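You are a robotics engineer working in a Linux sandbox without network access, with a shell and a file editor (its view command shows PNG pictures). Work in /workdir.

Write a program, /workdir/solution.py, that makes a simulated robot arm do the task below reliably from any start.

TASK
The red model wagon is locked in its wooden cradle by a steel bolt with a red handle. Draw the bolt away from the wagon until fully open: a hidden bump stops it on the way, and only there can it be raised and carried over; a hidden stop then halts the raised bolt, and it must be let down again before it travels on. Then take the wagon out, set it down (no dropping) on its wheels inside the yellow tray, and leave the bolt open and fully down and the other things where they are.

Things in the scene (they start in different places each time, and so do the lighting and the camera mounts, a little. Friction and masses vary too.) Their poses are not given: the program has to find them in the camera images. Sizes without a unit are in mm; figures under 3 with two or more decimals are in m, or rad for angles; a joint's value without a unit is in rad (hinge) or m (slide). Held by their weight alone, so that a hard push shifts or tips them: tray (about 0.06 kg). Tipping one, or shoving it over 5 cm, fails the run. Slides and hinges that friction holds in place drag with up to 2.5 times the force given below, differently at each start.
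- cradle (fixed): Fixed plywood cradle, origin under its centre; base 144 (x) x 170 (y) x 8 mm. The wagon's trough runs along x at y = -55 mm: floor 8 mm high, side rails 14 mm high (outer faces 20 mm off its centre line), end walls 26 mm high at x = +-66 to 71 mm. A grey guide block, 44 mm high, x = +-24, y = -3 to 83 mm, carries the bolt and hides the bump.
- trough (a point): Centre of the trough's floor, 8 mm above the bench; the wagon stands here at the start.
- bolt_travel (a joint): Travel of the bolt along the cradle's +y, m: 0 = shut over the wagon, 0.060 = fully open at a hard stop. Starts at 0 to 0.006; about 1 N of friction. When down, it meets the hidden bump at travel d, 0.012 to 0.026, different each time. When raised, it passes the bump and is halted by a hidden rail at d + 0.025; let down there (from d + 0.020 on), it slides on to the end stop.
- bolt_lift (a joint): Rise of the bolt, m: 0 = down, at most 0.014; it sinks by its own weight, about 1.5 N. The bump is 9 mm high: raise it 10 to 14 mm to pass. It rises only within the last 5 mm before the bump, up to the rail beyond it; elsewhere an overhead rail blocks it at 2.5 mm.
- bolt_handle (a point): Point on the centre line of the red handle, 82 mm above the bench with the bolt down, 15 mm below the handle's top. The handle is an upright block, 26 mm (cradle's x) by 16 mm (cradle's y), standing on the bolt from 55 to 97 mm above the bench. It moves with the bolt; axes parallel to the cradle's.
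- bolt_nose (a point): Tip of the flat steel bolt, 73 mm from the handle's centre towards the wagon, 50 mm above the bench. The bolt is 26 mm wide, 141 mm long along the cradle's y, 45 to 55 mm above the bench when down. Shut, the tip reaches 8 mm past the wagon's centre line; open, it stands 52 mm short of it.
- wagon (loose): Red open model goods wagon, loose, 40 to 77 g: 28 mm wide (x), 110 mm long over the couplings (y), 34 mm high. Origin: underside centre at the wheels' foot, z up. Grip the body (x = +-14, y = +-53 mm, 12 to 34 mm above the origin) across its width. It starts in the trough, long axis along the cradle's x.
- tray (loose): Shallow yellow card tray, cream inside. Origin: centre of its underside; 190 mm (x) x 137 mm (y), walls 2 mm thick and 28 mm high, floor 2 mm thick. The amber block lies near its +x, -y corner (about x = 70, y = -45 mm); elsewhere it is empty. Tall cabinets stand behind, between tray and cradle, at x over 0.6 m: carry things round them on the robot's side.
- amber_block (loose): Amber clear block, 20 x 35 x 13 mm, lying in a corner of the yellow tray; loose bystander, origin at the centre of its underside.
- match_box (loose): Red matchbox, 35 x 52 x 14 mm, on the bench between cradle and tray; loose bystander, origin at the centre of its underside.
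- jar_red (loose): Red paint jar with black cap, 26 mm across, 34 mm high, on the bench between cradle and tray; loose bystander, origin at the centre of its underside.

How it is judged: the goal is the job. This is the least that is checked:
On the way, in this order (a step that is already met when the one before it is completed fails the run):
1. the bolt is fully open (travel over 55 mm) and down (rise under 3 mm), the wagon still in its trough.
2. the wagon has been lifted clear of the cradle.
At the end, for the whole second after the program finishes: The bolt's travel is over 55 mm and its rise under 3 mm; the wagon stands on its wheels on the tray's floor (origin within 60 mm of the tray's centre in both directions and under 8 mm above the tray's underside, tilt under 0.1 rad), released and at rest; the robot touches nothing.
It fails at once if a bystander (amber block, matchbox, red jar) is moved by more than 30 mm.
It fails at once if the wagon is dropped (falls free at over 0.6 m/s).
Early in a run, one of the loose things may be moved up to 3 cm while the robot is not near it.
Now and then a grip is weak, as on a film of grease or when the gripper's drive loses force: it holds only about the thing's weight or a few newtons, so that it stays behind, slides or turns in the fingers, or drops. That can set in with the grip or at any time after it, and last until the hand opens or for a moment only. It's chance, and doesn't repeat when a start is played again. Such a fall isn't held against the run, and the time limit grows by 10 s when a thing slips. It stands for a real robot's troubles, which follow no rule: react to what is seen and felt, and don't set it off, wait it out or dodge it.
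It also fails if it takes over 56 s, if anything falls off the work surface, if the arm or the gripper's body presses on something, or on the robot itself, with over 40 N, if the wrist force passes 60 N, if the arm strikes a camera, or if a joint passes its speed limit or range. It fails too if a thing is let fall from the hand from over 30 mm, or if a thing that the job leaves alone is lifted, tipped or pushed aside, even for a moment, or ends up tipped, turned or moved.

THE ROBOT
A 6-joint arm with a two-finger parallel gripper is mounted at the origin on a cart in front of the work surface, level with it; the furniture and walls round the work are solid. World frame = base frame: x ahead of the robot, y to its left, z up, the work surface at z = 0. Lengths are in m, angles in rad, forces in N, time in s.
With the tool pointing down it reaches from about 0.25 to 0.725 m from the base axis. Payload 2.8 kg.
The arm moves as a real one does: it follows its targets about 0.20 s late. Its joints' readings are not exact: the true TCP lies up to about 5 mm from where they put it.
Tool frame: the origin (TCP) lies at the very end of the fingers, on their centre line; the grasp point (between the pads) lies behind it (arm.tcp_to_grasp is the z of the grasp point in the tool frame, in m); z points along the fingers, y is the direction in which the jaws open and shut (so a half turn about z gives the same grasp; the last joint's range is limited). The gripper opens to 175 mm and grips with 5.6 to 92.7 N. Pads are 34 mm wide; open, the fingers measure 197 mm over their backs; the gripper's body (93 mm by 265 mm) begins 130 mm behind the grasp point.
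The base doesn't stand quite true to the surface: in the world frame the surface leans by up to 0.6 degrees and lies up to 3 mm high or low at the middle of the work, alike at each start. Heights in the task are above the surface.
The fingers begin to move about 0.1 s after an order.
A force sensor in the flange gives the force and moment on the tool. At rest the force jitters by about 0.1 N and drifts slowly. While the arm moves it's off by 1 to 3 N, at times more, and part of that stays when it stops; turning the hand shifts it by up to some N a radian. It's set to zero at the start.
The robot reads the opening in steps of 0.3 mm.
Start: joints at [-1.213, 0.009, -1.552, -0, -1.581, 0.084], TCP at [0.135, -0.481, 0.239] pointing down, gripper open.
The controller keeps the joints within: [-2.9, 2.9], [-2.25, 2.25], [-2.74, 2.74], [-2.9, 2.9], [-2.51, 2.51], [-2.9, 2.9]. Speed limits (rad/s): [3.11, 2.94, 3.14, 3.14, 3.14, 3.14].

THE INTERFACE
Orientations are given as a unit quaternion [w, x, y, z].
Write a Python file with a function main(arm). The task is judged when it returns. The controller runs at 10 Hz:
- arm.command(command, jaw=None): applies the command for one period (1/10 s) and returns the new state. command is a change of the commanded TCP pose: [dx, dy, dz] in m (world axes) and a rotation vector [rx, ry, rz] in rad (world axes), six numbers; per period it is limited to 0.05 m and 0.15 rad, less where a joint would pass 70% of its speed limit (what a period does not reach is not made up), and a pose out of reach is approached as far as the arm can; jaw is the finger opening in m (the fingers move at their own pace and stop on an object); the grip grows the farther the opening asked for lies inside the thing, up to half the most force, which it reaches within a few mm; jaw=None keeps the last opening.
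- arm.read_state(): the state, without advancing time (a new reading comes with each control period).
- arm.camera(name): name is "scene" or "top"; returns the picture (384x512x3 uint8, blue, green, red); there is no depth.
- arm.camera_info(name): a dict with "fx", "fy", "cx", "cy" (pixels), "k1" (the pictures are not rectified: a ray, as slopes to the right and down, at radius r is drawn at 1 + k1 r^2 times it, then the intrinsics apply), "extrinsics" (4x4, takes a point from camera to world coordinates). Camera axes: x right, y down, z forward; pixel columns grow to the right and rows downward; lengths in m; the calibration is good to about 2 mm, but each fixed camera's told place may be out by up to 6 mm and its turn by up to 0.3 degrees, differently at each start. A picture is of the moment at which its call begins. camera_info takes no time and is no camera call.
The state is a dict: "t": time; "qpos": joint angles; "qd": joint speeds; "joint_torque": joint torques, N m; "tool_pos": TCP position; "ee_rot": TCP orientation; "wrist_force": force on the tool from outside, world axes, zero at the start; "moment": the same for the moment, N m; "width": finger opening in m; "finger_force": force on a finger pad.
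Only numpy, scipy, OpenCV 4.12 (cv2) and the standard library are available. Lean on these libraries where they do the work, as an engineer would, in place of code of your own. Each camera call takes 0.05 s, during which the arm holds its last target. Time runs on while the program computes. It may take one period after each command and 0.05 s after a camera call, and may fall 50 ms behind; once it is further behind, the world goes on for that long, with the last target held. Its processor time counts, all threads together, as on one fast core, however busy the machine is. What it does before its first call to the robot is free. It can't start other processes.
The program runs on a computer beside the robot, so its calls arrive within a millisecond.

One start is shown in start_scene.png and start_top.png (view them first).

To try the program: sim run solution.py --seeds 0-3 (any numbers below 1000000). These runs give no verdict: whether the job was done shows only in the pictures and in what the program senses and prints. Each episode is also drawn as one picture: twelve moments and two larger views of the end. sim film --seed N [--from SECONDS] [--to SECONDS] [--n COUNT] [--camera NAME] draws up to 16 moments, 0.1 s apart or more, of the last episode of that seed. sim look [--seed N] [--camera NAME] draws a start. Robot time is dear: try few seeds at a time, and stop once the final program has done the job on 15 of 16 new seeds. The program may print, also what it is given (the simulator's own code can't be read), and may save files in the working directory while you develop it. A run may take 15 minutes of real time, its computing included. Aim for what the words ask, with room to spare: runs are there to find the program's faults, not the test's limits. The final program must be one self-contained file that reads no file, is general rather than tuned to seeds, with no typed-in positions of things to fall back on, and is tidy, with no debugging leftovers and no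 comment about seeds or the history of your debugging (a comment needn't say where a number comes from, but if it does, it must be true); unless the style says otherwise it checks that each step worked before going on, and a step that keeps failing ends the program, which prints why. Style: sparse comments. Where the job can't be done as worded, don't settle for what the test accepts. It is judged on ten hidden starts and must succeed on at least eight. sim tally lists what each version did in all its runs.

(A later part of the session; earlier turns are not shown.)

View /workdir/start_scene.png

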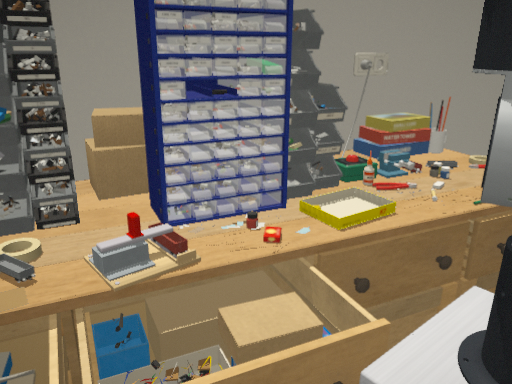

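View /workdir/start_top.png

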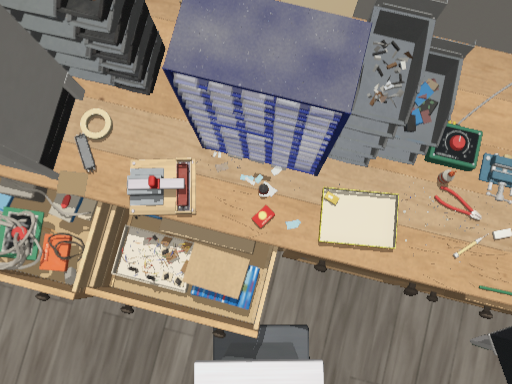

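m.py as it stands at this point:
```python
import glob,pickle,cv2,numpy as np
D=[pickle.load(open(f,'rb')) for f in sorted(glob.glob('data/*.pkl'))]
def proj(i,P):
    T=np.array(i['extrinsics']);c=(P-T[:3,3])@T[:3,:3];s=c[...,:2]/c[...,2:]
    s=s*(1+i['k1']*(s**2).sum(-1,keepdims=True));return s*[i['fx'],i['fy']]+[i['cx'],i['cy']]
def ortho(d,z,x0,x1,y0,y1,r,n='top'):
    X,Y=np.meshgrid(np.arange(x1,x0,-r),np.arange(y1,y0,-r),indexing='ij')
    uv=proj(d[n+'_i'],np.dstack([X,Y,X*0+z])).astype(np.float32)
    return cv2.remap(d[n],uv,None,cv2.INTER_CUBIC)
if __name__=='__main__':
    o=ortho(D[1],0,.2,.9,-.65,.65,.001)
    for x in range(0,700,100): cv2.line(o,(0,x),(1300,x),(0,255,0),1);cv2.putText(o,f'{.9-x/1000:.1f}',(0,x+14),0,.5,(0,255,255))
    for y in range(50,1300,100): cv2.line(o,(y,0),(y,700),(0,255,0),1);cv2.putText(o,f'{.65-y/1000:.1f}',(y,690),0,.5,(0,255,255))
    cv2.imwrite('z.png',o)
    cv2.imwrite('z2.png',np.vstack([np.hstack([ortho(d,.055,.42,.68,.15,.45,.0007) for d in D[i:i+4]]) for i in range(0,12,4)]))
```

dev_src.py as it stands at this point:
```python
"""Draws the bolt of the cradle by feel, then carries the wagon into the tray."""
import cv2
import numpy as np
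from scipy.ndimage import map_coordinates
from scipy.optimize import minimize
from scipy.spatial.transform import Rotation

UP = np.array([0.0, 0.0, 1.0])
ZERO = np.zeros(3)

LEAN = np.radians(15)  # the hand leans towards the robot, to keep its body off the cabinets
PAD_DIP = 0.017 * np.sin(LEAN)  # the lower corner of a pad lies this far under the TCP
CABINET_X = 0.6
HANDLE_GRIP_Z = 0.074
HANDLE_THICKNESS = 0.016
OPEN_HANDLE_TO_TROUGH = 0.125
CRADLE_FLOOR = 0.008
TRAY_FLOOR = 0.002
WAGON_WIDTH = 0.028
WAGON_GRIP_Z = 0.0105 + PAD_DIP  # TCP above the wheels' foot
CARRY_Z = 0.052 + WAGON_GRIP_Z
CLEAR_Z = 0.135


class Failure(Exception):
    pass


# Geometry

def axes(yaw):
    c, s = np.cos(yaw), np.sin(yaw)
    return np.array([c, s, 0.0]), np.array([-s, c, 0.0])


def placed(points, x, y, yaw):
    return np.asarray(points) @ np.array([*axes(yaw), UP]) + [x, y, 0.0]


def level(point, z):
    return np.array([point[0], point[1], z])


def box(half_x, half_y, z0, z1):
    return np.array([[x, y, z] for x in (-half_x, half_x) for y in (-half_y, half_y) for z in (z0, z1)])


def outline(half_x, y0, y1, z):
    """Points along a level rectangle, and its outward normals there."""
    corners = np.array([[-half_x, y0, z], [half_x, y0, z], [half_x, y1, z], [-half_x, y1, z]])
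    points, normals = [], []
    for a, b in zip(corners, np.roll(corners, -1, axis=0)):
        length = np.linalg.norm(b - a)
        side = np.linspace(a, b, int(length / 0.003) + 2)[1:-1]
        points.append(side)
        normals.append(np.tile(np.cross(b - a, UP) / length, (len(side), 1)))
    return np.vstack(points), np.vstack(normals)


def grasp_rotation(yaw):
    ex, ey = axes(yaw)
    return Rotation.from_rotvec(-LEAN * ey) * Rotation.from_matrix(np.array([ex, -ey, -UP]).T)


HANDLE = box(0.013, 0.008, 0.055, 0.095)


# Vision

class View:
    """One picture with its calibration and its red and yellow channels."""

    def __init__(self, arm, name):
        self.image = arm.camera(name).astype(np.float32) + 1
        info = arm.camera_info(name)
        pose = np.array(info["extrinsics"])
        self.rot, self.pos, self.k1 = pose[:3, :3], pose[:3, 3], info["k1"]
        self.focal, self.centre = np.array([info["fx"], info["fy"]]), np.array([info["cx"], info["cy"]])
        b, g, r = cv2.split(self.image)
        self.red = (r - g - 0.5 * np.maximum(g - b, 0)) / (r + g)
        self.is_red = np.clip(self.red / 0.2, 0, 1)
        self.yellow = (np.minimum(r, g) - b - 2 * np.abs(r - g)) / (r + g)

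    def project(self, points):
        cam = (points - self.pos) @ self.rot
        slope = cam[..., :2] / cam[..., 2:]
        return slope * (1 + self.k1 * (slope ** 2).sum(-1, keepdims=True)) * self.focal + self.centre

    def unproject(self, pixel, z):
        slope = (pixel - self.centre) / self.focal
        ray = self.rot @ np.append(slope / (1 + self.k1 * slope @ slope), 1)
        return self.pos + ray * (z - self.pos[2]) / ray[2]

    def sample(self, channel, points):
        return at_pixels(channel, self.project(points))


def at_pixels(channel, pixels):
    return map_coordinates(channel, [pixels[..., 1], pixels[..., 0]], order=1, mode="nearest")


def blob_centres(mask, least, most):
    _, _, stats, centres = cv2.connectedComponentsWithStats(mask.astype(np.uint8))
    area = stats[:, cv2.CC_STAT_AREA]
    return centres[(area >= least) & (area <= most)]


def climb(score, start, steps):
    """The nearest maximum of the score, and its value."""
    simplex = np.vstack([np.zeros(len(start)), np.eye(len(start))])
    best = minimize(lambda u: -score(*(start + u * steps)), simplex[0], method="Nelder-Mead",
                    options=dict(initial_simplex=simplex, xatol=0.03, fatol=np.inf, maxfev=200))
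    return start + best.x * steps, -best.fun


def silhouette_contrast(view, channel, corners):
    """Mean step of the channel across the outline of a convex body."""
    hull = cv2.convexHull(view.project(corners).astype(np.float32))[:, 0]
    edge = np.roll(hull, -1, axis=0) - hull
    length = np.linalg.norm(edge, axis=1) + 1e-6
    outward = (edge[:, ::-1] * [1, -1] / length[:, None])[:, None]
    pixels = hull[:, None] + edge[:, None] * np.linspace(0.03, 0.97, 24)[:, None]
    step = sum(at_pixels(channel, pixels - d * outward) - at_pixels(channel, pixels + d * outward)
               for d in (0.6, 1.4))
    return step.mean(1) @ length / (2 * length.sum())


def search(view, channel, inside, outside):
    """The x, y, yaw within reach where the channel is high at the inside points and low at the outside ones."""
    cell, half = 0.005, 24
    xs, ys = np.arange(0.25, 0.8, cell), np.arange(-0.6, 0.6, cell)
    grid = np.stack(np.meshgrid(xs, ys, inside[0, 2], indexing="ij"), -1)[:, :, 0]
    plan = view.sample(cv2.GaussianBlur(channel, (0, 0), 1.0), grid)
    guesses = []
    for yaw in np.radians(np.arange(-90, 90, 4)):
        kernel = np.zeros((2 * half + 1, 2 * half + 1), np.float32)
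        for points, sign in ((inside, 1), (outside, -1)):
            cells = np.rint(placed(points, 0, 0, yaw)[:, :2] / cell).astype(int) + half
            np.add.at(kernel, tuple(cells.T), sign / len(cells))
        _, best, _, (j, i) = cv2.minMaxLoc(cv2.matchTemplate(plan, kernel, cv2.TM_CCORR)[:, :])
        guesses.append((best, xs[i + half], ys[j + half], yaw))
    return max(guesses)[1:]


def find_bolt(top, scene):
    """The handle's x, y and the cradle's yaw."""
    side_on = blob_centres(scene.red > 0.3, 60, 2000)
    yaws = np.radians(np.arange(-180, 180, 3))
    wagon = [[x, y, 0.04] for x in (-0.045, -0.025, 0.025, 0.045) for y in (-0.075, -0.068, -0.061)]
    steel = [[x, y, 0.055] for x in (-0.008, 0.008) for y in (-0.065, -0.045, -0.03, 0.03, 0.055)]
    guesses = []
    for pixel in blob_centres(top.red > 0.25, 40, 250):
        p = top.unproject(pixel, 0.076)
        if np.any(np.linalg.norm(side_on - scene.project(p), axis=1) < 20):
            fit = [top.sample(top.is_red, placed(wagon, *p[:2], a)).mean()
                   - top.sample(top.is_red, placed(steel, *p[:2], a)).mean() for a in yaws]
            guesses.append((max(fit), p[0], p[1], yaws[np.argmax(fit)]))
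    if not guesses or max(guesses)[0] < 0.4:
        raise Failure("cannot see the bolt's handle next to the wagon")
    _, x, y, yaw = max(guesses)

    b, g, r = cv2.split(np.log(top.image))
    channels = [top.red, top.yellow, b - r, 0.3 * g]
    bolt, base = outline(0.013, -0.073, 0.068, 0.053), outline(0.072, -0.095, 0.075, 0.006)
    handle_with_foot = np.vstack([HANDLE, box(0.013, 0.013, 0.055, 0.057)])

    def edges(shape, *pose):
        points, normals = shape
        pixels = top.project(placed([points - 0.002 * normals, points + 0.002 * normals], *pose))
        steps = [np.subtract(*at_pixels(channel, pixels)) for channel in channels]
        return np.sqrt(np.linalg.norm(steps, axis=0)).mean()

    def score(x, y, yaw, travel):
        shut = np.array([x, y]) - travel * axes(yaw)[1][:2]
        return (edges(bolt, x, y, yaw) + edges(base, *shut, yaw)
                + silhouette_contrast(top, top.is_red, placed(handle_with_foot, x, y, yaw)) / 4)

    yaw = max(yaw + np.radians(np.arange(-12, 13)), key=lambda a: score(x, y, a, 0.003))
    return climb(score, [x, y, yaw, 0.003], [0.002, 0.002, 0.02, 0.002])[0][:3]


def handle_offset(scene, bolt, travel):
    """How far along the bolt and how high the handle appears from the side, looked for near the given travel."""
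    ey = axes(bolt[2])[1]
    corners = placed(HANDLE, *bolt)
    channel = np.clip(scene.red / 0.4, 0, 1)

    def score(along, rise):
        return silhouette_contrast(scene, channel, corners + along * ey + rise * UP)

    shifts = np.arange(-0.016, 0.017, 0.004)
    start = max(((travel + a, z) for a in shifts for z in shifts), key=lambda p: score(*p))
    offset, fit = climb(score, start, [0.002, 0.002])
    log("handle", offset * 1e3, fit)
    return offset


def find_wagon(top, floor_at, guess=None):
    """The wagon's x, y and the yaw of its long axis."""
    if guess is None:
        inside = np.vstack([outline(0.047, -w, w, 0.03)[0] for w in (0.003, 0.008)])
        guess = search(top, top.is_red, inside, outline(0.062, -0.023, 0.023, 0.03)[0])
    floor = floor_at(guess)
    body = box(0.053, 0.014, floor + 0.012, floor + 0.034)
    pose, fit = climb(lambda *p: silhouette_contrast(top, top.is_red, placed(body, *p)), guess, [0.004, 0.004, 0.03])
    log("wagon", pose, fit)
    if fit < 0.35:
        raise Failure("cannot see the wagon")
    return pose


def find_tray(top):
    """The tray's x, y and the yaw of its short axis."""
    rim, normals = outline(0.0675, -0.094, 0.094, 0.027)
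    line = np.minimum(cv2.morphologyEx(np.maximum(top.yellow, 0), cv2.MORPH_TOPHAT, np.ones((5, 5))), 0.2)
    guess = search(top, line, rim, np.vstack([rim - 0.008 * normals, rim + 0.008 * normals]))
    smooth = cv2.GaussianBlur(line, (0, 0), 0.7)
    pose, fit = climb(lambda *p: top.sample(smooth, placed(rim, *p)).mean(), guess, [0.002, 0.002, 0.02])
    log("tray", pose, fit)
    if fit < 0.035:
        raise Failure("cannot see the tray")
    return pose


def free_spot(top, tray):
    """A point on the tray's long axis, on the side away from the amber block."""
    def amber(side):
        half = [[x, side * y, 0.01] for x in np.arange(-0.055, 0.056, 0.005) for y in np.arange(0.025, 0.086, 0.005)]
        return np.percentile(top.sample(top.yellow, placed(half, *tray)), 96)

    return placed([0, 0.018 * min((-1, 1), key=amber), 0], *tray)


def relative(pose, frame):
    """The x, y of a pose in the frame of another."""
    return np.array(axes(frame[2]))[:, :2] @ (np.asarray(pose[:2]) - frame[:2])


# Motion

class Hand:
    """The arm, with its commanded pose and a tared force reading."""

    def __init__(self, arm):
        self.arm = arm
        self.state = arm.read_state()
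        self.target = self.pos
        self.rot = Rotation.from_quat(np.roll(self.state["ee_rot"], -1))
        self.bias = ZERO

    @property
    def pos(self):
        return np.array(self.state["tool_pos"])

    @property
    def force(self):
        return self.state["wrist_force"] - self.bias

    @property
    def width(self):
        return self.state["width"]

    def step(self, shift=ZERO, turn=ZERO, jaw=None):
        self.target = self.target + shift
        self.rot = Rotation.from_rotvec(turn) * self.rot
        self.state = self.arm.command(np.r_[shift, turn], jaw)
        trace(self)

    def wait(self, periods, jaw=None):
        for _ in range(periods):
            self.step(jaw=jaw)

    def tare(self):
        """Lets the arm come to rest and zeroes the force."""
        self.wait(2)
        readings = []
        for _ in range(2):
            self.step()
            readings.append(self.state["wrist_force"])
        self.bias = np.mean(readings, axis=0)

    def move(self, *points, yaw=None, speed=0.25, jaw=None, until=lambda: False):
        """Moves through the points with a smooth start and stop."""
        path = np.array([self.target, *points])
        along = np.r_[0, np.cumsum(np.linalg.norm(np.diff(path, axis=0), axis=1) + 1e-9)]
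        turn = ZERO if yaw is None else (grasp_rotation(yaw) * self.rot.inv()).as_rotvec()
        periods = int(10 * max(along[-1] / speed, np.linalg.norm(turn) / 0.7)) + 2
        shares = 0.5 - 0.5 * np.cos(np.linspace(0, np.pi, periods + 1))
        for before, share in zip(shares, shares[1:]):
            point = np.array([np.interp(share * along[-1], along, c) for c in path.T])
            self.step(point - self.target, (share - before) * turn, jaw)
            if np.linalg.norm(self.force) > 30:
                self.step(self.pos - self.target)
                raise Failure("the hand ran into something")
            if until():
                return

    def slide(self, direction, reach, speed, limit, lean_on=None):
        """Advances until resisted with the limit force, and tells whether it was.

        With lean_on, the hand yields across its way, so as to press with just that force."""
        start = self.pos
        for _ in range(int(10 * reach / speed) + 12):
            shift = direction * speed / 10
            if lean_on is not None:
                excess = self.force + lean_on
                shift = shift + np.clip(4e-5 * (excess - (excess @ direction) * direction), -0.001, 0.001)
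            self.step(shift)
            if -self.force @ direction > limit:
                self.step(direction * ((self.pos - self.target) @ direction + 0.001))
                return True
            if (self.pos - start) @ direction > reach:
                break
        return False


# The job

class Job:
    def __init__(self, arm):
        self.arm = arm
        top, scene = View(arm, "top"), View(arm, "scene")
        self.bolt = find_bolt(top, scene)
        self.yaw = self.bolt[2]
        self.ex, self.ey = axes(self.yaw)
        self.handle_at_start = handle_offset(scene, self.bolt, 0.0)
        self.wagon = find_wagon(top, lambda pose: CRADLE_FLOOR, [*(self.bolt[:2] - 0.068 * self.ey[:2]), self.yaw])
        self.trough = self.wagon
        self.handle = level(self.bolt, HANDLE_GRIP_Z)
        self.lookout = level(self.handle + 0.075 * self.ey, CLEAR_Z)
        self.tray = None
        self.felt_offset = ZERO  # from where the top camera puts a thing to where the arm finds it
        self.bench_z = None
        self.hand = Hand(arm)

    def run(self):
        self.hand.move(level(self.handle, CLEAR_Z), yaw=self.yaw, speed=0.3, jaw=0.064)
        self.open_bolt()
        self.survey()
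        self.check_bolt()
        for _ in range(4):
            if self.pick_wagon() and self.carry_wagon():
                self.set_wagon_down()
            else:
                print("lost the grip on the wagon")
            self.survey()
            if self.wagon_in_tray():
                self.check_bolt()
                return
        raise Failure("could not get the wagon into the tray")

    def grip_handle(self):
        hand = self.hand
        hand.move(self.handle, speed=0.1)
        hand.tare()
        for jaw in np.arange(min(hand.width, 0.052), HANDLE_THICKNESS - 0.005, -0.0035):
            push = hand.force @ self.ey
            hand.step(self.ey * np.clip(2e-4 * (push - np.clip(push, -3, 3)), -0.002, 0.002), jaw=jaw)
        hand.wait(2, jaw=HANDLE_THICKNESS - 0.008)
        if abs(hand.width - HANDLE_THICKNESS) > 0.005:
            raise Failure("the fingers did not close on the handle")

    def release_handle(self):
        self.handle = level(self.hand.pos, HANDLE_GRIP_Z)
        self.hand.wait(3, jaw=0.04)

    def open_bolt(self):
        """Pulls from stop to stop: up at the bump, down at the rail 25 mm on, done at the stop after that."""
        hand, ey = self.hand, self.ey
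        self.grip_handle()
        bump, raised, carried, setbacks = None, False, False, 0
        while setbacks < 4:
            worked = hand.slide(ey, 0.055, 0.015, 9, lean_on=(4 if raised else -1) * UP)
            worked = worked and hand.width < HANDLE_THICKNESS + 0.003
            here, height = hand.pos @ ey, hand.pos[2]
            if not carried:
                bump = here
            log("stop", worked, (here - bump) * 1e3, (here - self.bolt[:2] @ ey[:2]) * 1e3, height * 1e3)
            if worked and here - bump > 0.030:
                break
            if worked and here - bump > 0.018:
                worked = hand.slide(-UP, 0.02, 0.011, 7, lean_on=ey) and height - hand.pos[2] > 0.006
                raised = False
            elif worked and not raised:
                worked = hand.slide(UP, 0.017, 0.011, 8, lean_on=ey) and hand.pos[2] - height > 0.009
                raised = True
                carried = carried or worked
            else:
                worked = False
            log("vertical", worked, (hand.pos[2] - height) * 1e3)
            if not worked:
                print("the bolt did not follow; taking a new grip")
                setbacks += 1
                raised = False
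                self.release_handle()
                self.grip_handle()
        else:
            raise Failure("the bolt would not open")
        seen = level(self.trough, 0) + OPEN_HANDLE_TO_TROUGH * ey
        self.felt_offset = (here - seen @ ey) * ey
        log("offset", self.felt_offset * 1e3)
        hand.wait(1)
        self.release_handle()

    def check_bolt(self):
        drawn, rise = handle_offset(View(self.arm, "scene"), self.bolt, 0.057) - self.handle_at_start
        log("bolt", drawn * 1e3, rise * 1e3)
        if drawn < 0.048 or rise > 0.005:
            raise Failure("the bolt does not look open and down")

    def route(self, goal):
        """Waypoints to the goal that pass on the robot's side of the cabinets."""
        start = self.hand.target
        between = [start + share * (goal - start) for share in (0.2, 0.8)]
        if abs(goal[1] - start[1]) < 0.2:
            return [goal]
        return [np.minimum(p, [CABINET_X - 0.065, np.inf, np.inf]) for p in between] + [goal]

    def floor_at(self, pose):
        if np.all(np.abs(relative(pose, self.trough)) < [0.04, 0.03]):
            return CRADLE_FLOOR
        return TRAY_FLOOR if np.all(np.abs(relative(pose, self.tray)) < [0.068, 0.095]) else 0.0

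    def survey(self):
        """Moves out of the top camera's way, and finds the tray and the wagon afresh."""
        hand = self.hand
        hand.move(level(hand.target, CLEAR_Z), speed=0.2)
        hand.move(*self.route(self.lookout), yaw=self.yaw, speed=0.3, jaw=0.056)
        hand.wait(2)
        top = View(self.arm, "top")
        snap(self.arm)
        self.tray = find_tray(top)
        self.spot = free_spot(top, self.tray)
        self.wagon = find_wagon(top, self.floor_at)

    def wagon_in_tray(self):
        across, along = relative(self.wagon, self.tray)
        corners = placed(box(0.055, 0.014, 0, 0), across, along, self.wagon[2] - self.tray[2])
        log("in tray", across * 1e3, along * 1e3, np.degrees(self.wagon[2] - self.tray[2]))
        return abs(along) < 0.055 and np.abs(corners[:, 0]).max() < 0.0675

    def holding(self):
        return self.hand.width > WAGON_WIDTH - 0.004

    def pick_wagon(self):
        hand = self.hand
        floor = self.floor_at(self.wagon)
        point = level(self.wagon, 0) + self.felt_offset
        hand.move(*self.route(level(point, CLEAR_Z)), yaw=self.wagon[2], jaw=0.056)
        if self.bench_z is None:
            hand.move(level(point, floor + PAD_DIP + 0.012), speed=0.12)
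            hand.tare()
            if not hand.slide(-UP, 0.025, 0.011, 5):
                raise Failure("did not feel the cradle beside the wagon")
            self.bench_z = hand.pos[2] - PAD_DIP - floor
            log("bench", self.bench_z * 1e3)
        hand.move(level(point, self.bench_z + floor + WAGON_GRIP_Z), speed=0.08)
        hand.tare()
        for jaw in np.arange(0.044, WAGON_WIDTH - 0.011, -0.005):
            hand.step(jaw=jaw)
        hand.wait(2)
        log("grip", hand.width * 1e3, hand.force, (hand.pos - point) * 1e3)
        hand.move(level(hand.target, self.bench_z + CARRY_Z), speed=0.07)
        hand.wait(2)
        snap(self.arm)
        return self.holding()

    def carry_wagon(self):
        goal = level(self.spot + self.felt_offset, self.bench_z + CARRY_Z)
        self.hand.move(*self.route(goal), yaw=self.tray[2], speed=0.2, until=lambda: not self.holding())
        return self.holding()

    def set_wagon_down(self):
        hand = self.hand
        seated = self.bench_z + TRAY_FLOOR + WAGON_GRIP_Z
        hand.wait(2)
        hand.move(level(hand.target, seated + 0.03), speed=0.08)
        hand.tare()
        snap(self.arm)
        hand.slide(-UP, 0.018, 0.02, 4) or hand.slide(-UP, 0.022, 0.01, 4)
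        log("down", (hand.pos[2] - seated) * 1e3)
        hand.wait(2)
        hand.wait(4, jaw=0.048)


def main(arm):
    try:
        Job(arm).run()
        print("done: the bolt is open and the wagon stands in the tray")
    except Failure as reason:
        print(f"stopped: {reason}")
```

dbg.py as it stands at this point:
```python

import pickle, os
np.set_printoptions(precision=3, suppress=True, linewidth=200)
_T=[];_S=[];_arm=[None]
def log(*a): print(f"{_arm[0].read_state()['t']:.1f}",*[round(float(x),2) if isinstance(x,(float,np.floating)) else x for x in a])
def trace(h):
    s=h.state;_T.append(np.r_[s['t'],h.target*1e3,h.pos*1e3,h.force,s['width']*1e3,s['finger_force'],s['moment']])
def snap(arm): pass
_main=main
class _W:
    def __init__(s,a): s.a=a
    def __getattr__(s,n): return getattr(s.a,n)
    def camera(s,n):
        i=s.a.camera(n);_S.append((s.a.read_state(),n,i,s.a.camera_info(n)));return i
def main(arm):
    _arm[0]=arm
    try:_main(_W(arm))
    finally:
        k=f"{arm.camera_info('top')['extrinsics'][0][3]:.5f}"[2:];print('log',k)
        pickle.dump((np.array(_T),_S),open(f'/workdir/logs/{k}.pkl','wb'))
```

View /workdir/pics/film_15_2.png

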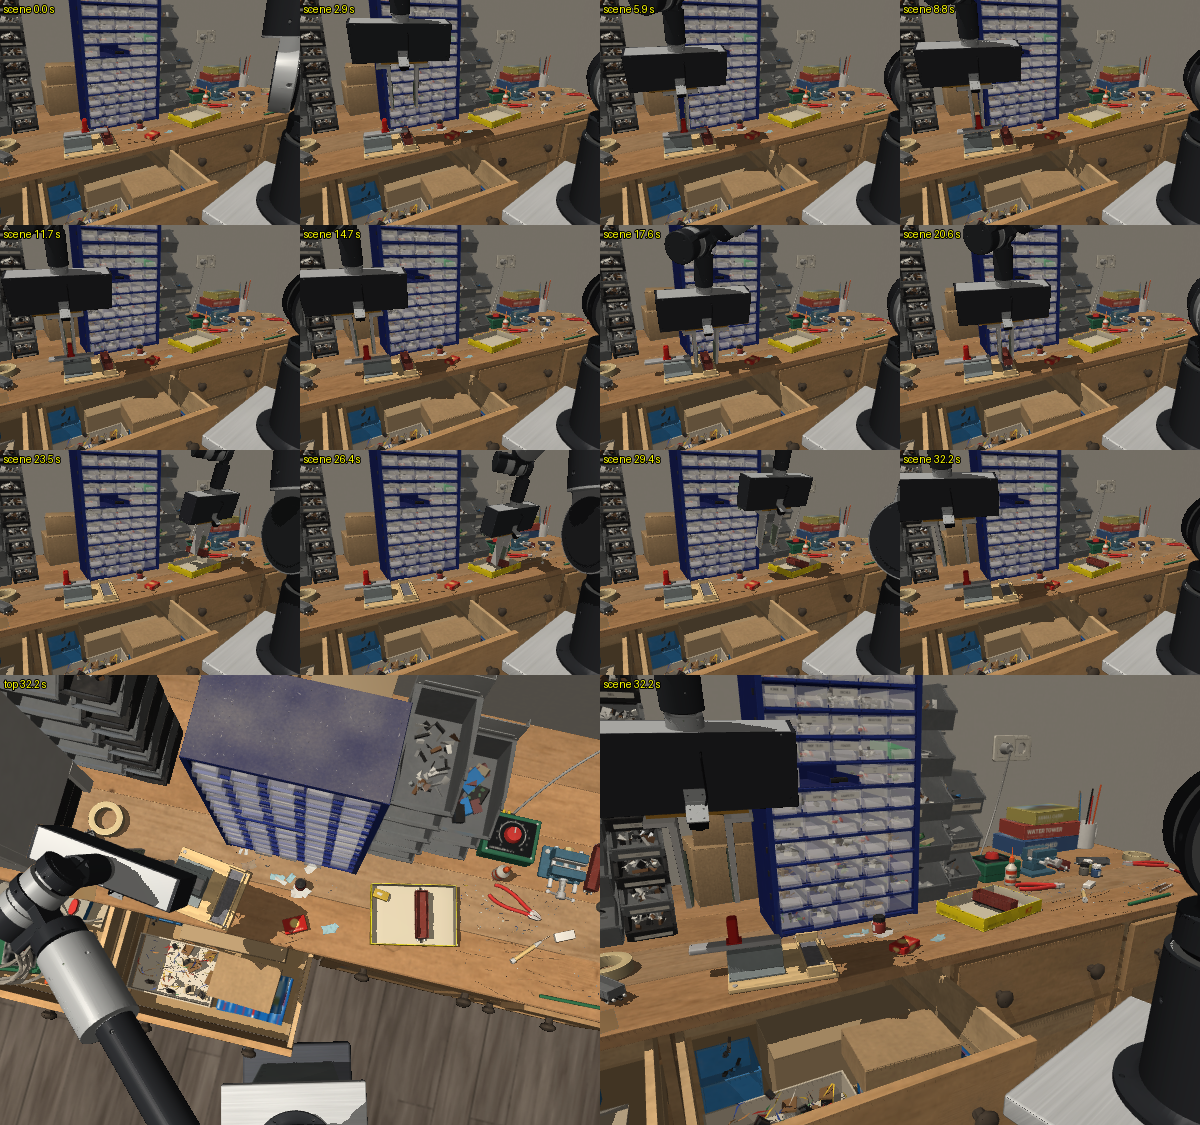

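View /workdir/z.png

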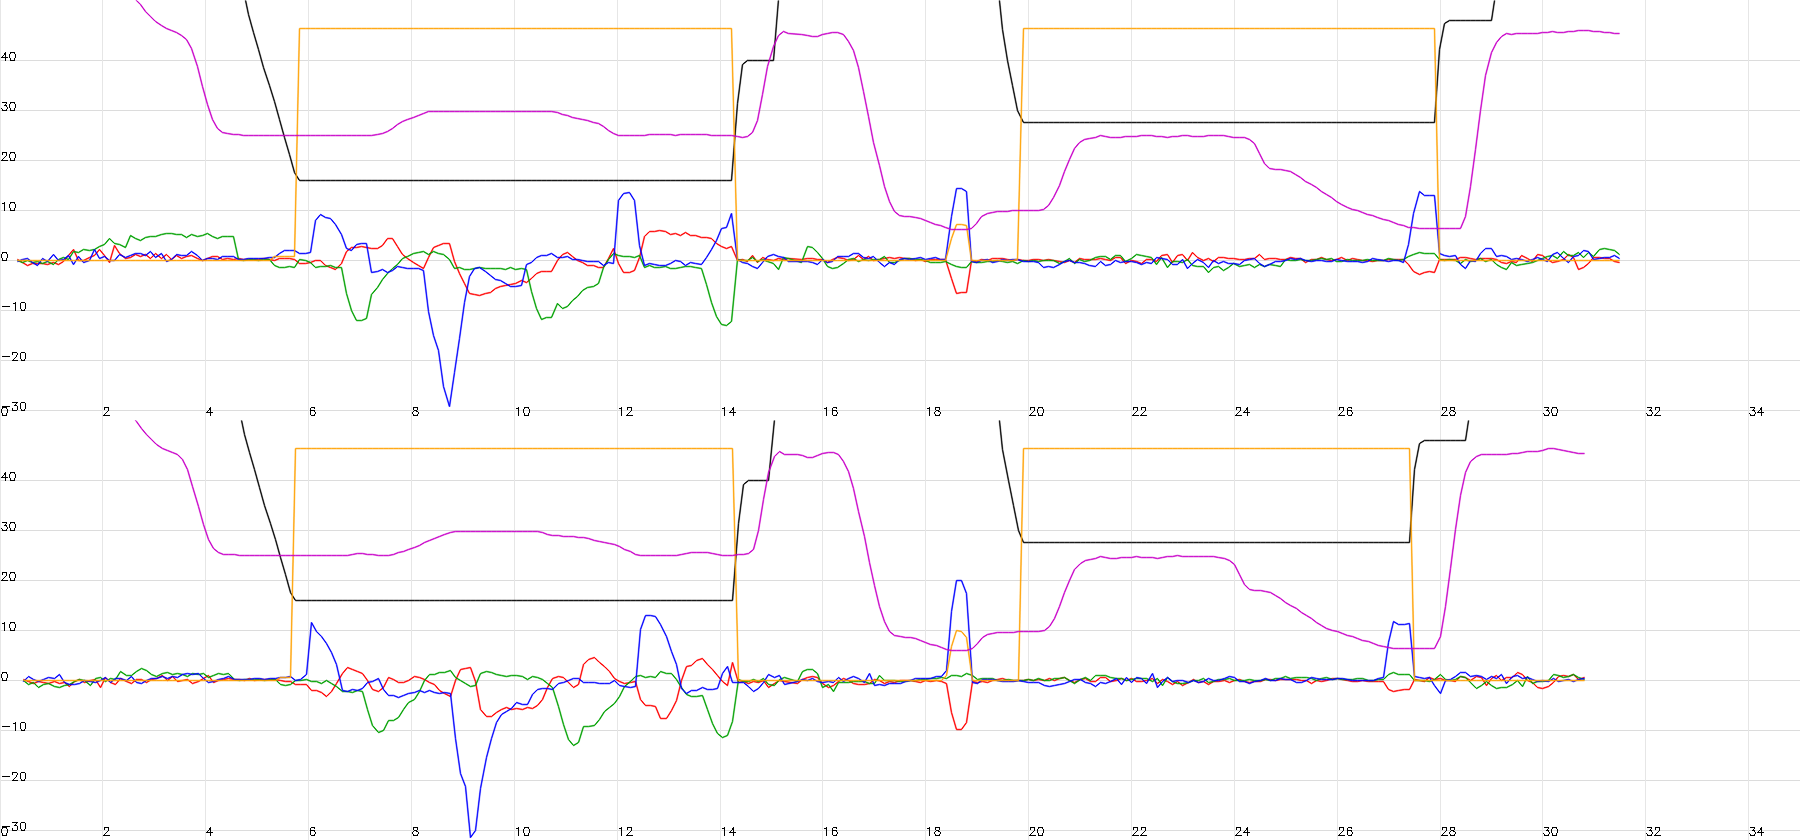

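```bash
cd /workdir; python3 - <<'E'
s=open('dev_src.py').read()
s=s.replace("HANDLE_GRIP_Z = 0.074","HANDLE_GRIP_Z = 0.080").replace("CLEAR_Z = 0.135","CLEAR_Z = 0.14")
s=s.replace("""                worked = hand.slide(UP, 0.017, 0.011, 8, lean_on=ey) and hand.pos[2] - height > 0.009
""","""                hand.slide(UP, 0.009, 0.011, 8, lean_on=ey)
                hand.wait(2)
                worked = hand.pos[2] - height > 0.009
""")
s=s.replace("floor + PAD_DIP + 0.012), speed=0.12","floor + PAD_DIP + 0.016), speed=0.12").replace("hand.slide(-UP, 0.025, 0.011, 5)","hand.slide(-UP, 0.028, 0.011, 5)")
s=s.replace("(self.pos - self.target) @ direction + 0.001)","(self.pos - self.target) @ direction)").replace("direction * ((self.pos - self.target) @ direction))","direction * ((self.pos - self.target) @ direction))")
s=s.replace("cv2.TM_CCORR)[:, :])","cv2.TM_CCORR))")
open('dev_src.py','w').write(s)
E
grep -n "self.pos - self.target" dev_src.py
sed -i 's/^def snap(arm): pass/def snap(arm): arm.camera("scene")/' dbg.py
cat dev_src.py dbg.py > dev.py; sim run dev.py --seeds 3-8 | grep -v -E " (handle|tray) \["
```

```text
293:                self.step(self.pos - self.target)
310:                self.step(direction * ((self.pos - self.target) @ direction))
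seed 3: ran (32.67 s, 0.28 s of it while the program computed)
  peaks (forces smoothed over 0.04 s; joint_speed as a share of its limit): {'wrist_N': 14.43, 'joint_speed': 0.4}
  printed:
    0.3 wagon [ 0.571  0.124 -0.161] 0.72
    7.6 stop True 0.0 19.92 80.85
    8.9 vertical True 11.75
    11.1 stop True 24.92 44.84 94.62
    12.7 vertical True -13.75
    14.4 stop True 42.69 62.61 81.16
    14.4 offset [0.841 5.294 0.   ]
    15.7 wagon [ 0.571  0.124 -0.162] 0.81
    15.7 bolt 57.66 -0.71
    19.2 bench 5.39
    20.7 grip 27.53 [-0.269  0.066 -0.207] [ 0.092 -0.4   28.896]
    27.5 down -2.85
    31.3 wagon [ 0.505 -0.263 -0.314] 0.8
    31.3 in tray 1.99 -16.39 0.74
    31.4 bolt 57.42 -0.72
    done: the bolt is open and the wagon stands in the tray
    log 37746
seed 4: ran (33.06 s, 0.46 s of it while the program computed)
  peaks (forces smoothed over 0.04 s; joint_speed as a share of its limit): {'wrist_N': 16.28, 'joint_speed': 0.45}
  printed:
    0.3 wagon [ 0.591  0.161 -0.414] 0.67
    7.5 stop True 0.0 16.81 80.86
    8.8 vertical True 12.07
    11.1 stop True 25.05 41.86 93.81
    12.7 vertical True -12.95
    14.5 stop True 43.5 60.32 81.6
    14.5 offset [0.916 2.063 0.   ]
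    15.9 wagon [ 0.591  0.161 -0.421] 0.74
    15.9 bolt 57.53 -0.24
    19.4 bench 5.8
    20.9 grip 27.53 [ 0.011 -0.047  0.138] [ 0.122 -0.482 29.301]
    27.8 down -3.02
    31.6 wagon [ 0.509 -0.222 -0.054] 0.73
    31.6 in tray 0.61 -12.47 0.44
    31.8 bolt 57.53 -0.18
    done: the bolt is open and the wagon stands in the tray
    log 37818
seed 5: ran (33.02 s, 0.33 s of it while the program computed)
  peaks (forces smoothed over 0.04 s; joint_speed as a share of its limit): {'wrist_N': 15.87, 'joint_speed': 0.43}
  printed:
    0.4 wagon [ 0.557  0.158 -0.35 ] 0.7
    7.9 stop True 0.0 22.6 80.61
    9.2 vertical True 11.82
    11.4 stop True 24.8 47.4 93.98
    13.0 vertical True -13.11
    14.4 stop True 37.41 60.01 81.94
    14.4 offset [0.535 1.453 0.   ]
    15.7 wagon [ 0.557  0.158 -0.35 ] 0.78
    15.7 bolt 58.65 -0.38
    19.2 bench 5.57
    20.7 grip 27.53 [-0.41   0.089 -0.346] [ 0.134 -0.513 29.084]
    27.8 down -3.03
    31.7 wagon [ 0.508 -0.282 -0.347] 0.72
    31.7 in tray -1.37 -15.03 0.13
    31.7 bolt 58.66 -0.42
    done: the bolt is open and the wagon stands in the tray
    log 35254
seed 6: ran (32.84 s, 0.14 s of it while the program computed)
  peaks (forces smoothed over 0.04 s; joint_speed as a share of its limit): {'wrist_N': 18.19, 'joint_speed': 0.4}
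  printed:
    0.2 wagon [ 0.586  0.14  -0.261] 0.5
    7.6 stop True 0.0 21.81 80.74
    8.9 vertical True 11.8
    11.2 stop True 25.12 46.94 94.38
    12.9 vertical True -13.6
    14.5 stop True 40.2 62.01 81.34
    14.5 offset [0.542 2.    0.   ]
    15.8 wagon [ 0.586  0.139 -0.256] 0.56
    15.9 bolt 60.57 -0.82
    19.4 bench 5.58
    20.9 grip 27.53 [-0.297 -0.2   -0.044] [ 0.121 -0.482 29.082]
    27.8 down -2.87
    31.5 wagon [ 0.521 -0.25  -0.416] 0.6
    31.5 in tray 3.16 -17.17 0.25
    31.5 bolt 60.58 -0.84
    done: the bolt is open and the wagon stands in the tray
    log 36032
seed 7: ran (33.46 s, 0.16 s of it while the program computed)
  peaks (forces smoothed over 0.04 s; joint_speed as a share of its limit): {'wrist_N': 18.12, 'joint_speed': 0.43}
  printed:
    0.2 wagon [ 0.587  0.199 -0.333] 0.7
    7.8 stop True 0.0 21.61 80.72
    9.1 vertical True 11.92
    11.4 stop True 25.04 46.66 93.82
    13.0 vertical True -12.91
    14.3 stop True 36.48 58.09 82.34
    14.3 offset [-0.13 -0.37 -0.  ]
    15.7 wagon [ 0.587  0.199 -0.335] 0.77
    15.7 bolt 58.8 0.33
    19.2 bench 6.0
    20.7 grip 27.53 [-0.258  0.081  0.083] [ 0.123 -0.471 29.505]
    28.1 down -3.54
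    32.1 wagon [ 0.508 -0.285 -0.039] 0.75
    32.1 in tray 3.54 -16.39 0.19
    32.2 bolt 58.77 0.43
    done: the bolt is open and the wagon stands in the tray
    log 37731
seed 8: ran (33.37 s, 0.07 s of it while the program computed)
  peaks (forces smoothed over 0.04 s; joint_speed as a share of its limit): {'wrist_N': 18.56, 'joint_speed': 0.42}
  printed:
    0.2 wagon [ 0.587  0.202 -0.059] 0.68
    7.5 stop True 0.0 17.16 81.17
    8.8 vertical True 11.69
    11.1 stop True 25.11 42.28 94.78
    12.8 vertical True -14.05
    14.6 stop True 43.43 60.59 80.97
    14.6 offset [0.122 1.982 0.   ]
    15.9 wagon [ 0.586  0.202 -0.065] 0.78
    15.9 bolt 57.87 -0.23
    19.4 bench 5.96
    20.9 grip 27.53 [-0.146  0.14  -0.115] [ 0.124 -0.447 29.474]
    28.1 down -3.47
    32.0 wagon [ 0.485 -0.25  -0.331] 0.74
    32.0 in tray -0.26 -17.34 0.54
    32.1 bolt 57.88 -0.25
    done: the bolt is open and the wagon stands in the tray
    log 35143
seed 3 drawn, picture: /workdir/pics/film_21_3.png
seed 4 drawn, picture: /workdir/pics/film_21_4.png
seed 5 drawn, picture: /workdir/pics/film_21_5.png
seed 6 drawn, picture: /workdir/pics/film_21_6.png
seed 7 drawn, picture: /workdir/pics/film_21_7.png
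seed 8 drawn, picture: /workdir/pics/film_21_8.png
6 run
```

```bash
cd /workdir; cat > t2.py <<'E'
import pickle,glob
from dev_src import *
import dev_src
dev_src.log=lambda *a:None
np.set_printoptions(precision=2,suppress=True,linewidth=200)
class A:
    def __init__(s,e):s.e=e
    def camera(s,n):return s.e[2]
    def camera_info(s,n):return s.e[3]
ims=[]
for k in "37746 37818 35254 36032 37731 35143".split():
    T,S=pickle.load(open(f'logs/{k}.pkl','rb'))
    e=[e for e in S if e[1]=='scene' and 21<e[0]['t']<23][0];v=View(A(e),'');p=e[0]['tool_pos']
    yaw=find_bolt(View(A(S[0]),''),View(A(S[1]),''))[2];ex,ey=axes(yaw)
    c=p+(0.023-WAGON_GRIP_Z-.0056)*UP
    def corners(a,z,pitch): return c+a*ey+z*UP+Rotation.from_rotvec(pitch*ey).apply(placed(box(.053,.014,-.011,.011),0,0,yaw))
    ch=np.clip(v.red/.15,0,1)
    sc=lambda *q:silhouette_contrast(v,ch,corners(*q))
    st=max(((a,z,q) for a in(-.006,0,.006) for z in np.arange(-.024,.013,.006) for q in (-.6,-.3,0,.3,.6)),key=lambda q:sc(*q))
    q,f=climb(sc,st,[.003,.003,.1]);print(q*[1e3,1e3,1],f)
    u=v.project(c).astype(int);K=6
    im=cv2.resize(e[2],None,fx=K,fy=K,interpolation=cv2.INTER_CUBIC);r=cv2.resize(cv2.cvtColor((np.clip(v.red*600,0,255)).astype(np.uint8),cv2.COLOR_GRAY2BGR),None,fx=K,fy=K)
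    cv2.polylines(im,[cv2.convexHull(((v.project(corners(*q))+.5)*K).astype(np.int32))],True,(0,255,0))
    cr=lambda i:i[(u[1]-35)*K:(u[1]+35)*K,(u[0]-25)*K:(u[0]+25)*K]
    ims.append(np.vstack([cr(im),cr(r)]))
cv2.imwrite('z.png',np.hstack(ims))
from m import D
for d in D:
    t=View(A((0,0,d['top'],d['top_i'])),'');s=View(A((0,0,d['scene'],d['scene_i'])),'');b=find_bolt(t,s)
    print(t.sample(t.red,placed([[0,0,.09],[.03,-.067,.035],[-.03,-.067,.035],[0,-.13,0]],*b)),s.sample(s.red,placed([[0,0,.078],[-.04,-.067,.032],[0,-.16,0]],*b)))
E
python3 t2.py
```

View /workdir/z.png

```text
[3.49 2.32 0.  ] 0.5669478178024292
[1.14 3.72 0.02] 0.5472574234008789
[4.18 3.9  0.  ] 0.48980653285980225
[4.53 5.66 0.  ] 0.48262590169906616
[-1.47 -2.9  -0.01] 0.4915142059326172
[ 2.58  6.25 -0.  ] 0.48458731174468994
[0.49 0.24 0.27 0.04] [0.76 0.34 0.03]
[0.46 0.24 0.26 0.04] [0.15 0.2  0.02]
[0.45 0.25 0.28 0.04] [0.79 0.33 0.03]
[0.43 0.23 0.26 0.04] [0.7  0.3  0.03]
[0.42 0.23 0.27 0.04] [0.74 0.34 0.02]
[0.42 0.23 0.26 0.03] [0.49 0.21 0.03]
[0.35 0.2  0.22 0.04] [0.75 0.27 0.03]
[0.44 0.23 0.26 0.04] [0.77 0.33 0.02]
[0.4  0.24 0.27 0.04] [0.52 0.23 0.03]
[0.42 0.24 0.27 0.04] [0.44 0.17 0.02]
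[0.4  0.21 0.22 0.04] [0.45 0.19 0.04]
[0.49 0.26 0.28 0.04] [0.81 0.35 0.04]
```

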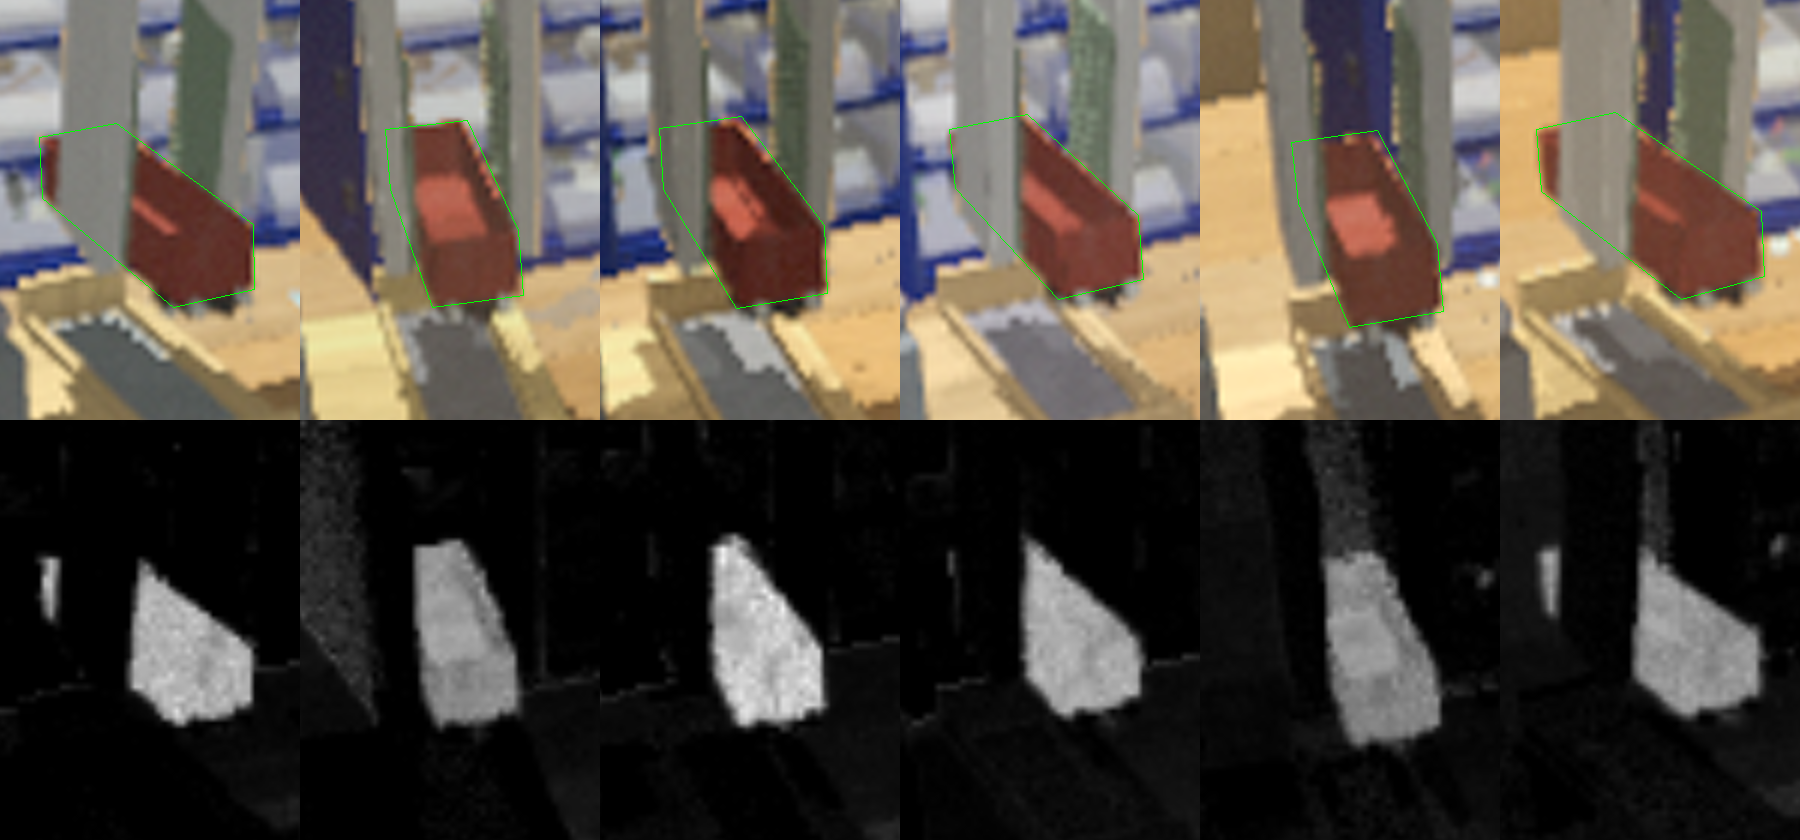

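```bash
cd /workdir; python3 - <<'E'
s=open('dev_src.py').read()
def rep(a,b):
    global s
    assert s.count(a)==1,(a,s.count(a))
    s=s.replace(a,b)
rep("np.clip(self.red / 0.2, 0, 1)","np.clip((self.red - 0.04) / 0.14, 0, 1)")
rep("scene.red > 0.3,","scene.red > 0.22,")
rep("top.red > 0.25,","top.red > 0.2,")
rep("if fit < 0.35:","if fit < 0.3:")
rep('''def find_tray(top):''','''def wagon_in_hand(scene, tcp, yaw):
    """How high the gripped wagon appears relative to the fingers, and its pitch."""
    ey = axes(yaw)[1]
    body = placed(box(0.053, 0.014, -0.011, 0.011), 0, 0, yaw)
    centre = tcp + (0.023 - WAGON_GRIP_Z) * UP

    def score(side, rise, pitch):
        corners = centre + side * ey + rise * UP + Rotation.from_rotvec(pitch * ey).apply(body)
        return silhouette_contrast(scene, scene.is_red, corners)

    starts = product((-0.006, 0, 0.006), np.arange(-0.03, 0.007, 0.006), (-0.6, -0.3, 0, 0.3, 0.6))
    return climb(score, max(starts, key=lambda p: score(*p)), [0.003, 0.003, 0.1])[0][1:]


def find_tray(top):''')
rep('import cv2\n','from itertools import product\n\nimport cv2\n')
rep("start = max(((travel + a, z) for a in shifts for z in shifts), key=lambda p: score(*p))","start = max(product(travel + shifts, shifts), key=lambda p: score(*p))")
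rep("limit, lean_on=None):","limit, lean_on=None, until=lambda: False):")
rep("@ direction > reach:","@ direction > reach or until():")
rep('''    def step(self, shift''','''    def grips_firmly(self, thickness):
        return abs(self.width - thickness) < 0.003 and self.state["finger_force"] > 15

    def step(self, shift''')
rep('''            worked = hand.slide(ey, 0.055, 0.015, 9, lean_on=(4 if raised else -1) * UP)
            worked = worked and hand.width < HANDLE_THICKNESS + 0.003
''','''            worked = hand.slide(ey, 0.055, 0.015, 9, lean_on=(4 if raised else -1) * UP,
                                until=lambda: not hand.grips_firmly(HANDLE_THICKNESS))
''')
rep('''        if abs(hand.width - HANDLE_THICKNESS) > 0.005:
            raise Failure("the fingers did not close on the handle")
''','''        if hand.width < HANDLE_THICKNESS - 0.005:
            raise Failure("the fingers missed the handle")
''')
rep("drawn < 0.048 or rise > 0.005","drawn < 0.05 or rise > 0.004")
rep(".max() < 0.0675",".max() < 0.065")
rep('''            if self.pick_wagon() and self.carry_wagon():
                self.set_wagon_down()
            else:
                print("lost the grip on the wagon")
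            self.survey()
            if self.wagon_in_tray():
                self.check_bolt()
                return
''','''            delivered = self.pick_wagon() and self.carry_wagon() and self.set_wagon_down(TRAY_FLOOR)
            self.survey()
            if delivered and self.wagon_in_tray():
                self.check_bolt()
                return
            print("the wagon slipped or is not seated in the tray; picking it up again")
''')
i=s.index("        hand.tare()\n        for jaw in np.arange(0.044");j=s.index("def main")
s=s[:i]+'''        self.grip_wagon()
        before = wagon_in_hand(View(self.arm, "scene"), hand.pos, self.wagon[2])
        hand.move(level(hand.target, self.bench_z + CARRY_Z), speed=0.07)
        hand.wait(3)
        if not self.holding():
            return False
        rise, pitch = wagon_in_hand(View(self.arm, "scene"), hand.pos, self.wagon[2]) - before
        log("held", before, rise * 1e3, pitch)
        if rise < -0.006 or abs(pitch) > 0.15 or not hand.grips_firmly(WAGON_WIDTH):
            self.set_wagon_down(floor)
            return False
        return True

    def grip_wagon(self):
        hand = self.hand
        for _ in range(3):
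            hand.wait(3, jaw=0.05)
            for jaw in np.arange(0.044, WAGON_WIDTH - 0.011, -0.005):
                hand.step(jaw=jaw)
            hand.wait(2)
            log("grip", hand.width * 1e3, hand.force)
            if hand.grips_firmly(WAGON_WIDTH):
                return
        width = hand.width
        hand.wait(3, jaw=0.056)
        hand.move(level(hand.target, CLEAR_Z), speed=0.15)
        raise Failure(f"no firm grip across the wagon (fingers at {1000 * width:.0f} mm); it may lie on its side")

    def carry_wagon(self):
        goal = level(self.spot + self.felt_offset, self.bench_z + CARRY_Z)
        self.hand.move(*self.route(goal), yaw=self.tray[2], speed=0.2, until=self.lost)
        return self.holding()

    def set_wagon_down(self, floor):
        hand = self.hand
        seated = self.bench_z + floor + WAGON_GRIP_Z
        hand.wait(1)
        hand.tare()
        if not hand.slide(-UP, hand.pos[2] - seated - 0.014, 0.022, 4, until=self.lost):
            hand.slide(-UP, 0.022, 0.01, 4, until=self.lost)
        log("down", (hand.pos[2] - seated) * 1e3)
        if self.lost():
            return False
        if hand.pos[2] > seated + 0.002:
            # One end may have touched first: a light grip lets the wagon pivot onto all its wheels.
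            hand.wait(2, jaw=WAGON_WIDTH - 0.0001)
            log("light", hand.state["finger_force"], hand.width * 1e3)
            hand.slide(-UP, hand.pos[2] - seated + 0.005, 0.01, 9)
            log("down", (hand.pos[2] - seated) * 1e3)
        hand.wait(2)
        hand.wait(4, jaw=0.048)
        return True


'''+s[j:]
rep('''    def holding(self):
        return self.hand.width > WAGON_WIDTH - 0.004''','''    def lost(self):
        return self.hand.width < WAGON_WIDTH - 0.004''')
s=s.replace("if not self.holding():","if self.lost():").replace("return self.holding()","return not self.lost()").replace("        snap(self.arm)\n","")
open('dev_src.py','w').write(s)
E
cat > fA.py <<'E'

# faults: the first lift of the bolt slips; the wagon is left on the bench, turned, on the first carry
_sl=Hand.slide;_n=[0]
def _slide(s,d,*a,**k):
    if d[2]>.5 and not _n[0]:
        _n[0]=1;s.wait(2,jaw=.0175);r=_sl(s,d,*a,**k);s.wait(3);s.wait(2,jaw=.008);return r
    return _sl(s,d,*a,**k)
Hand.slide=_slide
_c=Job.carry_wagon;_m=[0]
def _carry(s):
    if _m[0]: return _c(s)
    _m[0]=1
    s.hand.move(np.array([.545,.062,s.hand.target[2]]),yaw=-.5);s.set_wagon_down(0.);return False
Job.carry_wagon=_carry
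E
cat > fB.py <<'E'

# fault: the wagon is turned by 0.35 rad after the lift (first try), and above the tray (second try)
_w=wagon_in_hand;_n=[0];_J=[None]
_i=Job.__init__
def _init(s,a): _J[0]=s;_i(s,a)
Job.__init__=_init
def _tilt(a):
    h=_J[0].hand;ey=-h.rot.as_matrix()[:,1]
    for _ in range(7):h.step(turn=a/7*ey)
    h.wait(4)
def wagon_in_hand(v,p,y):
    _n[0]+=1
    if _n[0]==2:
        _tilt(-.3);v=View(_J[0].arm,'scene')
    return _w(v,p,y)
_c=Job.carry_wagon
def _carry(s):
    r=_c(s);_tilt(-.3);return r
Job.carry_wagon=_carry
E
cat dev_src.py dbg.py fA.py > devA.py; cat dev_src.py dbg.py fB.py > devB.py; (sim run devA.py --seeds 1; sim run devB.py --seeds 3) | grep -v -E " (handle) \["
```

```text
seed 1: ran (51.25 s, 0.1 s of it while the program computed)
  peaks (forces smoothed over 0.04 s; joint_speed as a share of its limit): {'wrist_N': 18.32, 'joint_speed': 0.41}
  printed:
    0.1 wagon [0.595 0.207 0.018] 0.74
    6.8 stop True 0.0 7.93 80.59
    8.7 vertical True 11.47
    9.2 stop True 0.26 8.19 93.68
    9.2 vertical False 0.0
    the bolt did not follow; taking a new grip
    11.9 stop True 0.01 7.95 80.41
    13.2 vertical True 11.85
    15.2 stop True 24.95 32.88 94.3
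    16.9 vertical True -13.63
    18.6 stop True 43.16 51.09 80.77
    18.6 offset [ 0.123 -6.691 -0.   ]
    19.9 tray [ 0.512 -0.285 -0.388] 0.09
    19.9 wagon [0.595 0.207 0.02 ] 0.82
    19.9 bolt 56.67 0.26
    23.4 bench 5.95
    24.9 grip 27.53 [ 0.233  0.043 -0.422]
    26.1 held [-0.004  0.012] -0.38 -0.01
    30.8 down -1.31
    33.6 tray [ 0.512 -0.285 -0.388] 0.08
    33.6 wagon [ 0.545  0.067 -0.487] 0.84
    the wagon slipped or is not seated in the tray; picking it up again
    37.8 grip 27.53 [-0.075 -0.533  1.176]
    38.9 grip 27.53 [ 0.332 -0.26   1.296]
    40.1 held [-0.006  0.007] -0.93 0.01
    46.0 down -2.21
    49.9 tray [ 0.512 -0.285 -0.388] 0.09
    49.9 wagon [ 0.506 -0.301 -0.375] 0.76
    49.9 in tray 0.91 -16.71 0.78
    50.0 bolt 56.76 0.33
    done: the bolt is open and the wagon stands in the tray
    log 37598
seed 1 drawn, picture: /workdir/pics/film_22_1.png
1 run
seed 3: ran (47.1 s, 0.5 s of it while the program computed)
  peaks (forces smoothed over 0.04 s; joint_speed as a share of its limit): {'wrist_N': 31.32, 'joint_speed': 0.41}
  printed:
    0.2 wagon [ 0.571  0.124 -0.162] 0.75
    7.5 stop True 0.0 19.88 80.76
    8.8 vertical True 11.79
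    11.0 stop True 24.9 44.78 94.58
    12.6 vertical True -13.72
    14.4 stop True 43.1 62.99 80.94
    14.4 offset [0.915 5.686 0.   ]
    15.6 tray [ 0.508 -0.246 -0.327] 0.08
    15.7 wagon [ 0.571  0.124 -0.162] 0.86
    15.8 bolt 57.62 -0.8
    19.3 bench 5.4
    20.7 grip 27.53 [-0.377 -0.124 -0.68 ]
    23.1 held [-0.003  0.005] 0.68 -0.28
    25.6 down 9.64
    25.8 light 0.0 27.82
    27.2 down -0.81
    29.4 tray [ 0.508 -0.246 -0.327] 0.08
    29.5 wagon [ 0.575  0.125 -0.146] 0.84
    the wagon slipped or is not seated in the tray; picking it up again
    32.8 grip 27.53 [-0.597  0.172  1.257]
    34.0 held [-0.003  0.007] 0.19 -0.0
    40.3 down 6.8
    40.5 light 0.0 27.82
    42.0 down -5.55
    45.6 tray [ 0.508 -0.246 -0.327] 0.08
    45.7 wagon [ 0.508 -0.263 -0.323] 0.78
    45.7 in tray 4.92 -15.95 0.26
    45.7 bolt 57.38 -0.84
    done: the bolt is open and the wagon stands in the tray
    log 37746
seed 3 drawn, picture: /workdir/pics/film_23_3.png
1 run
```

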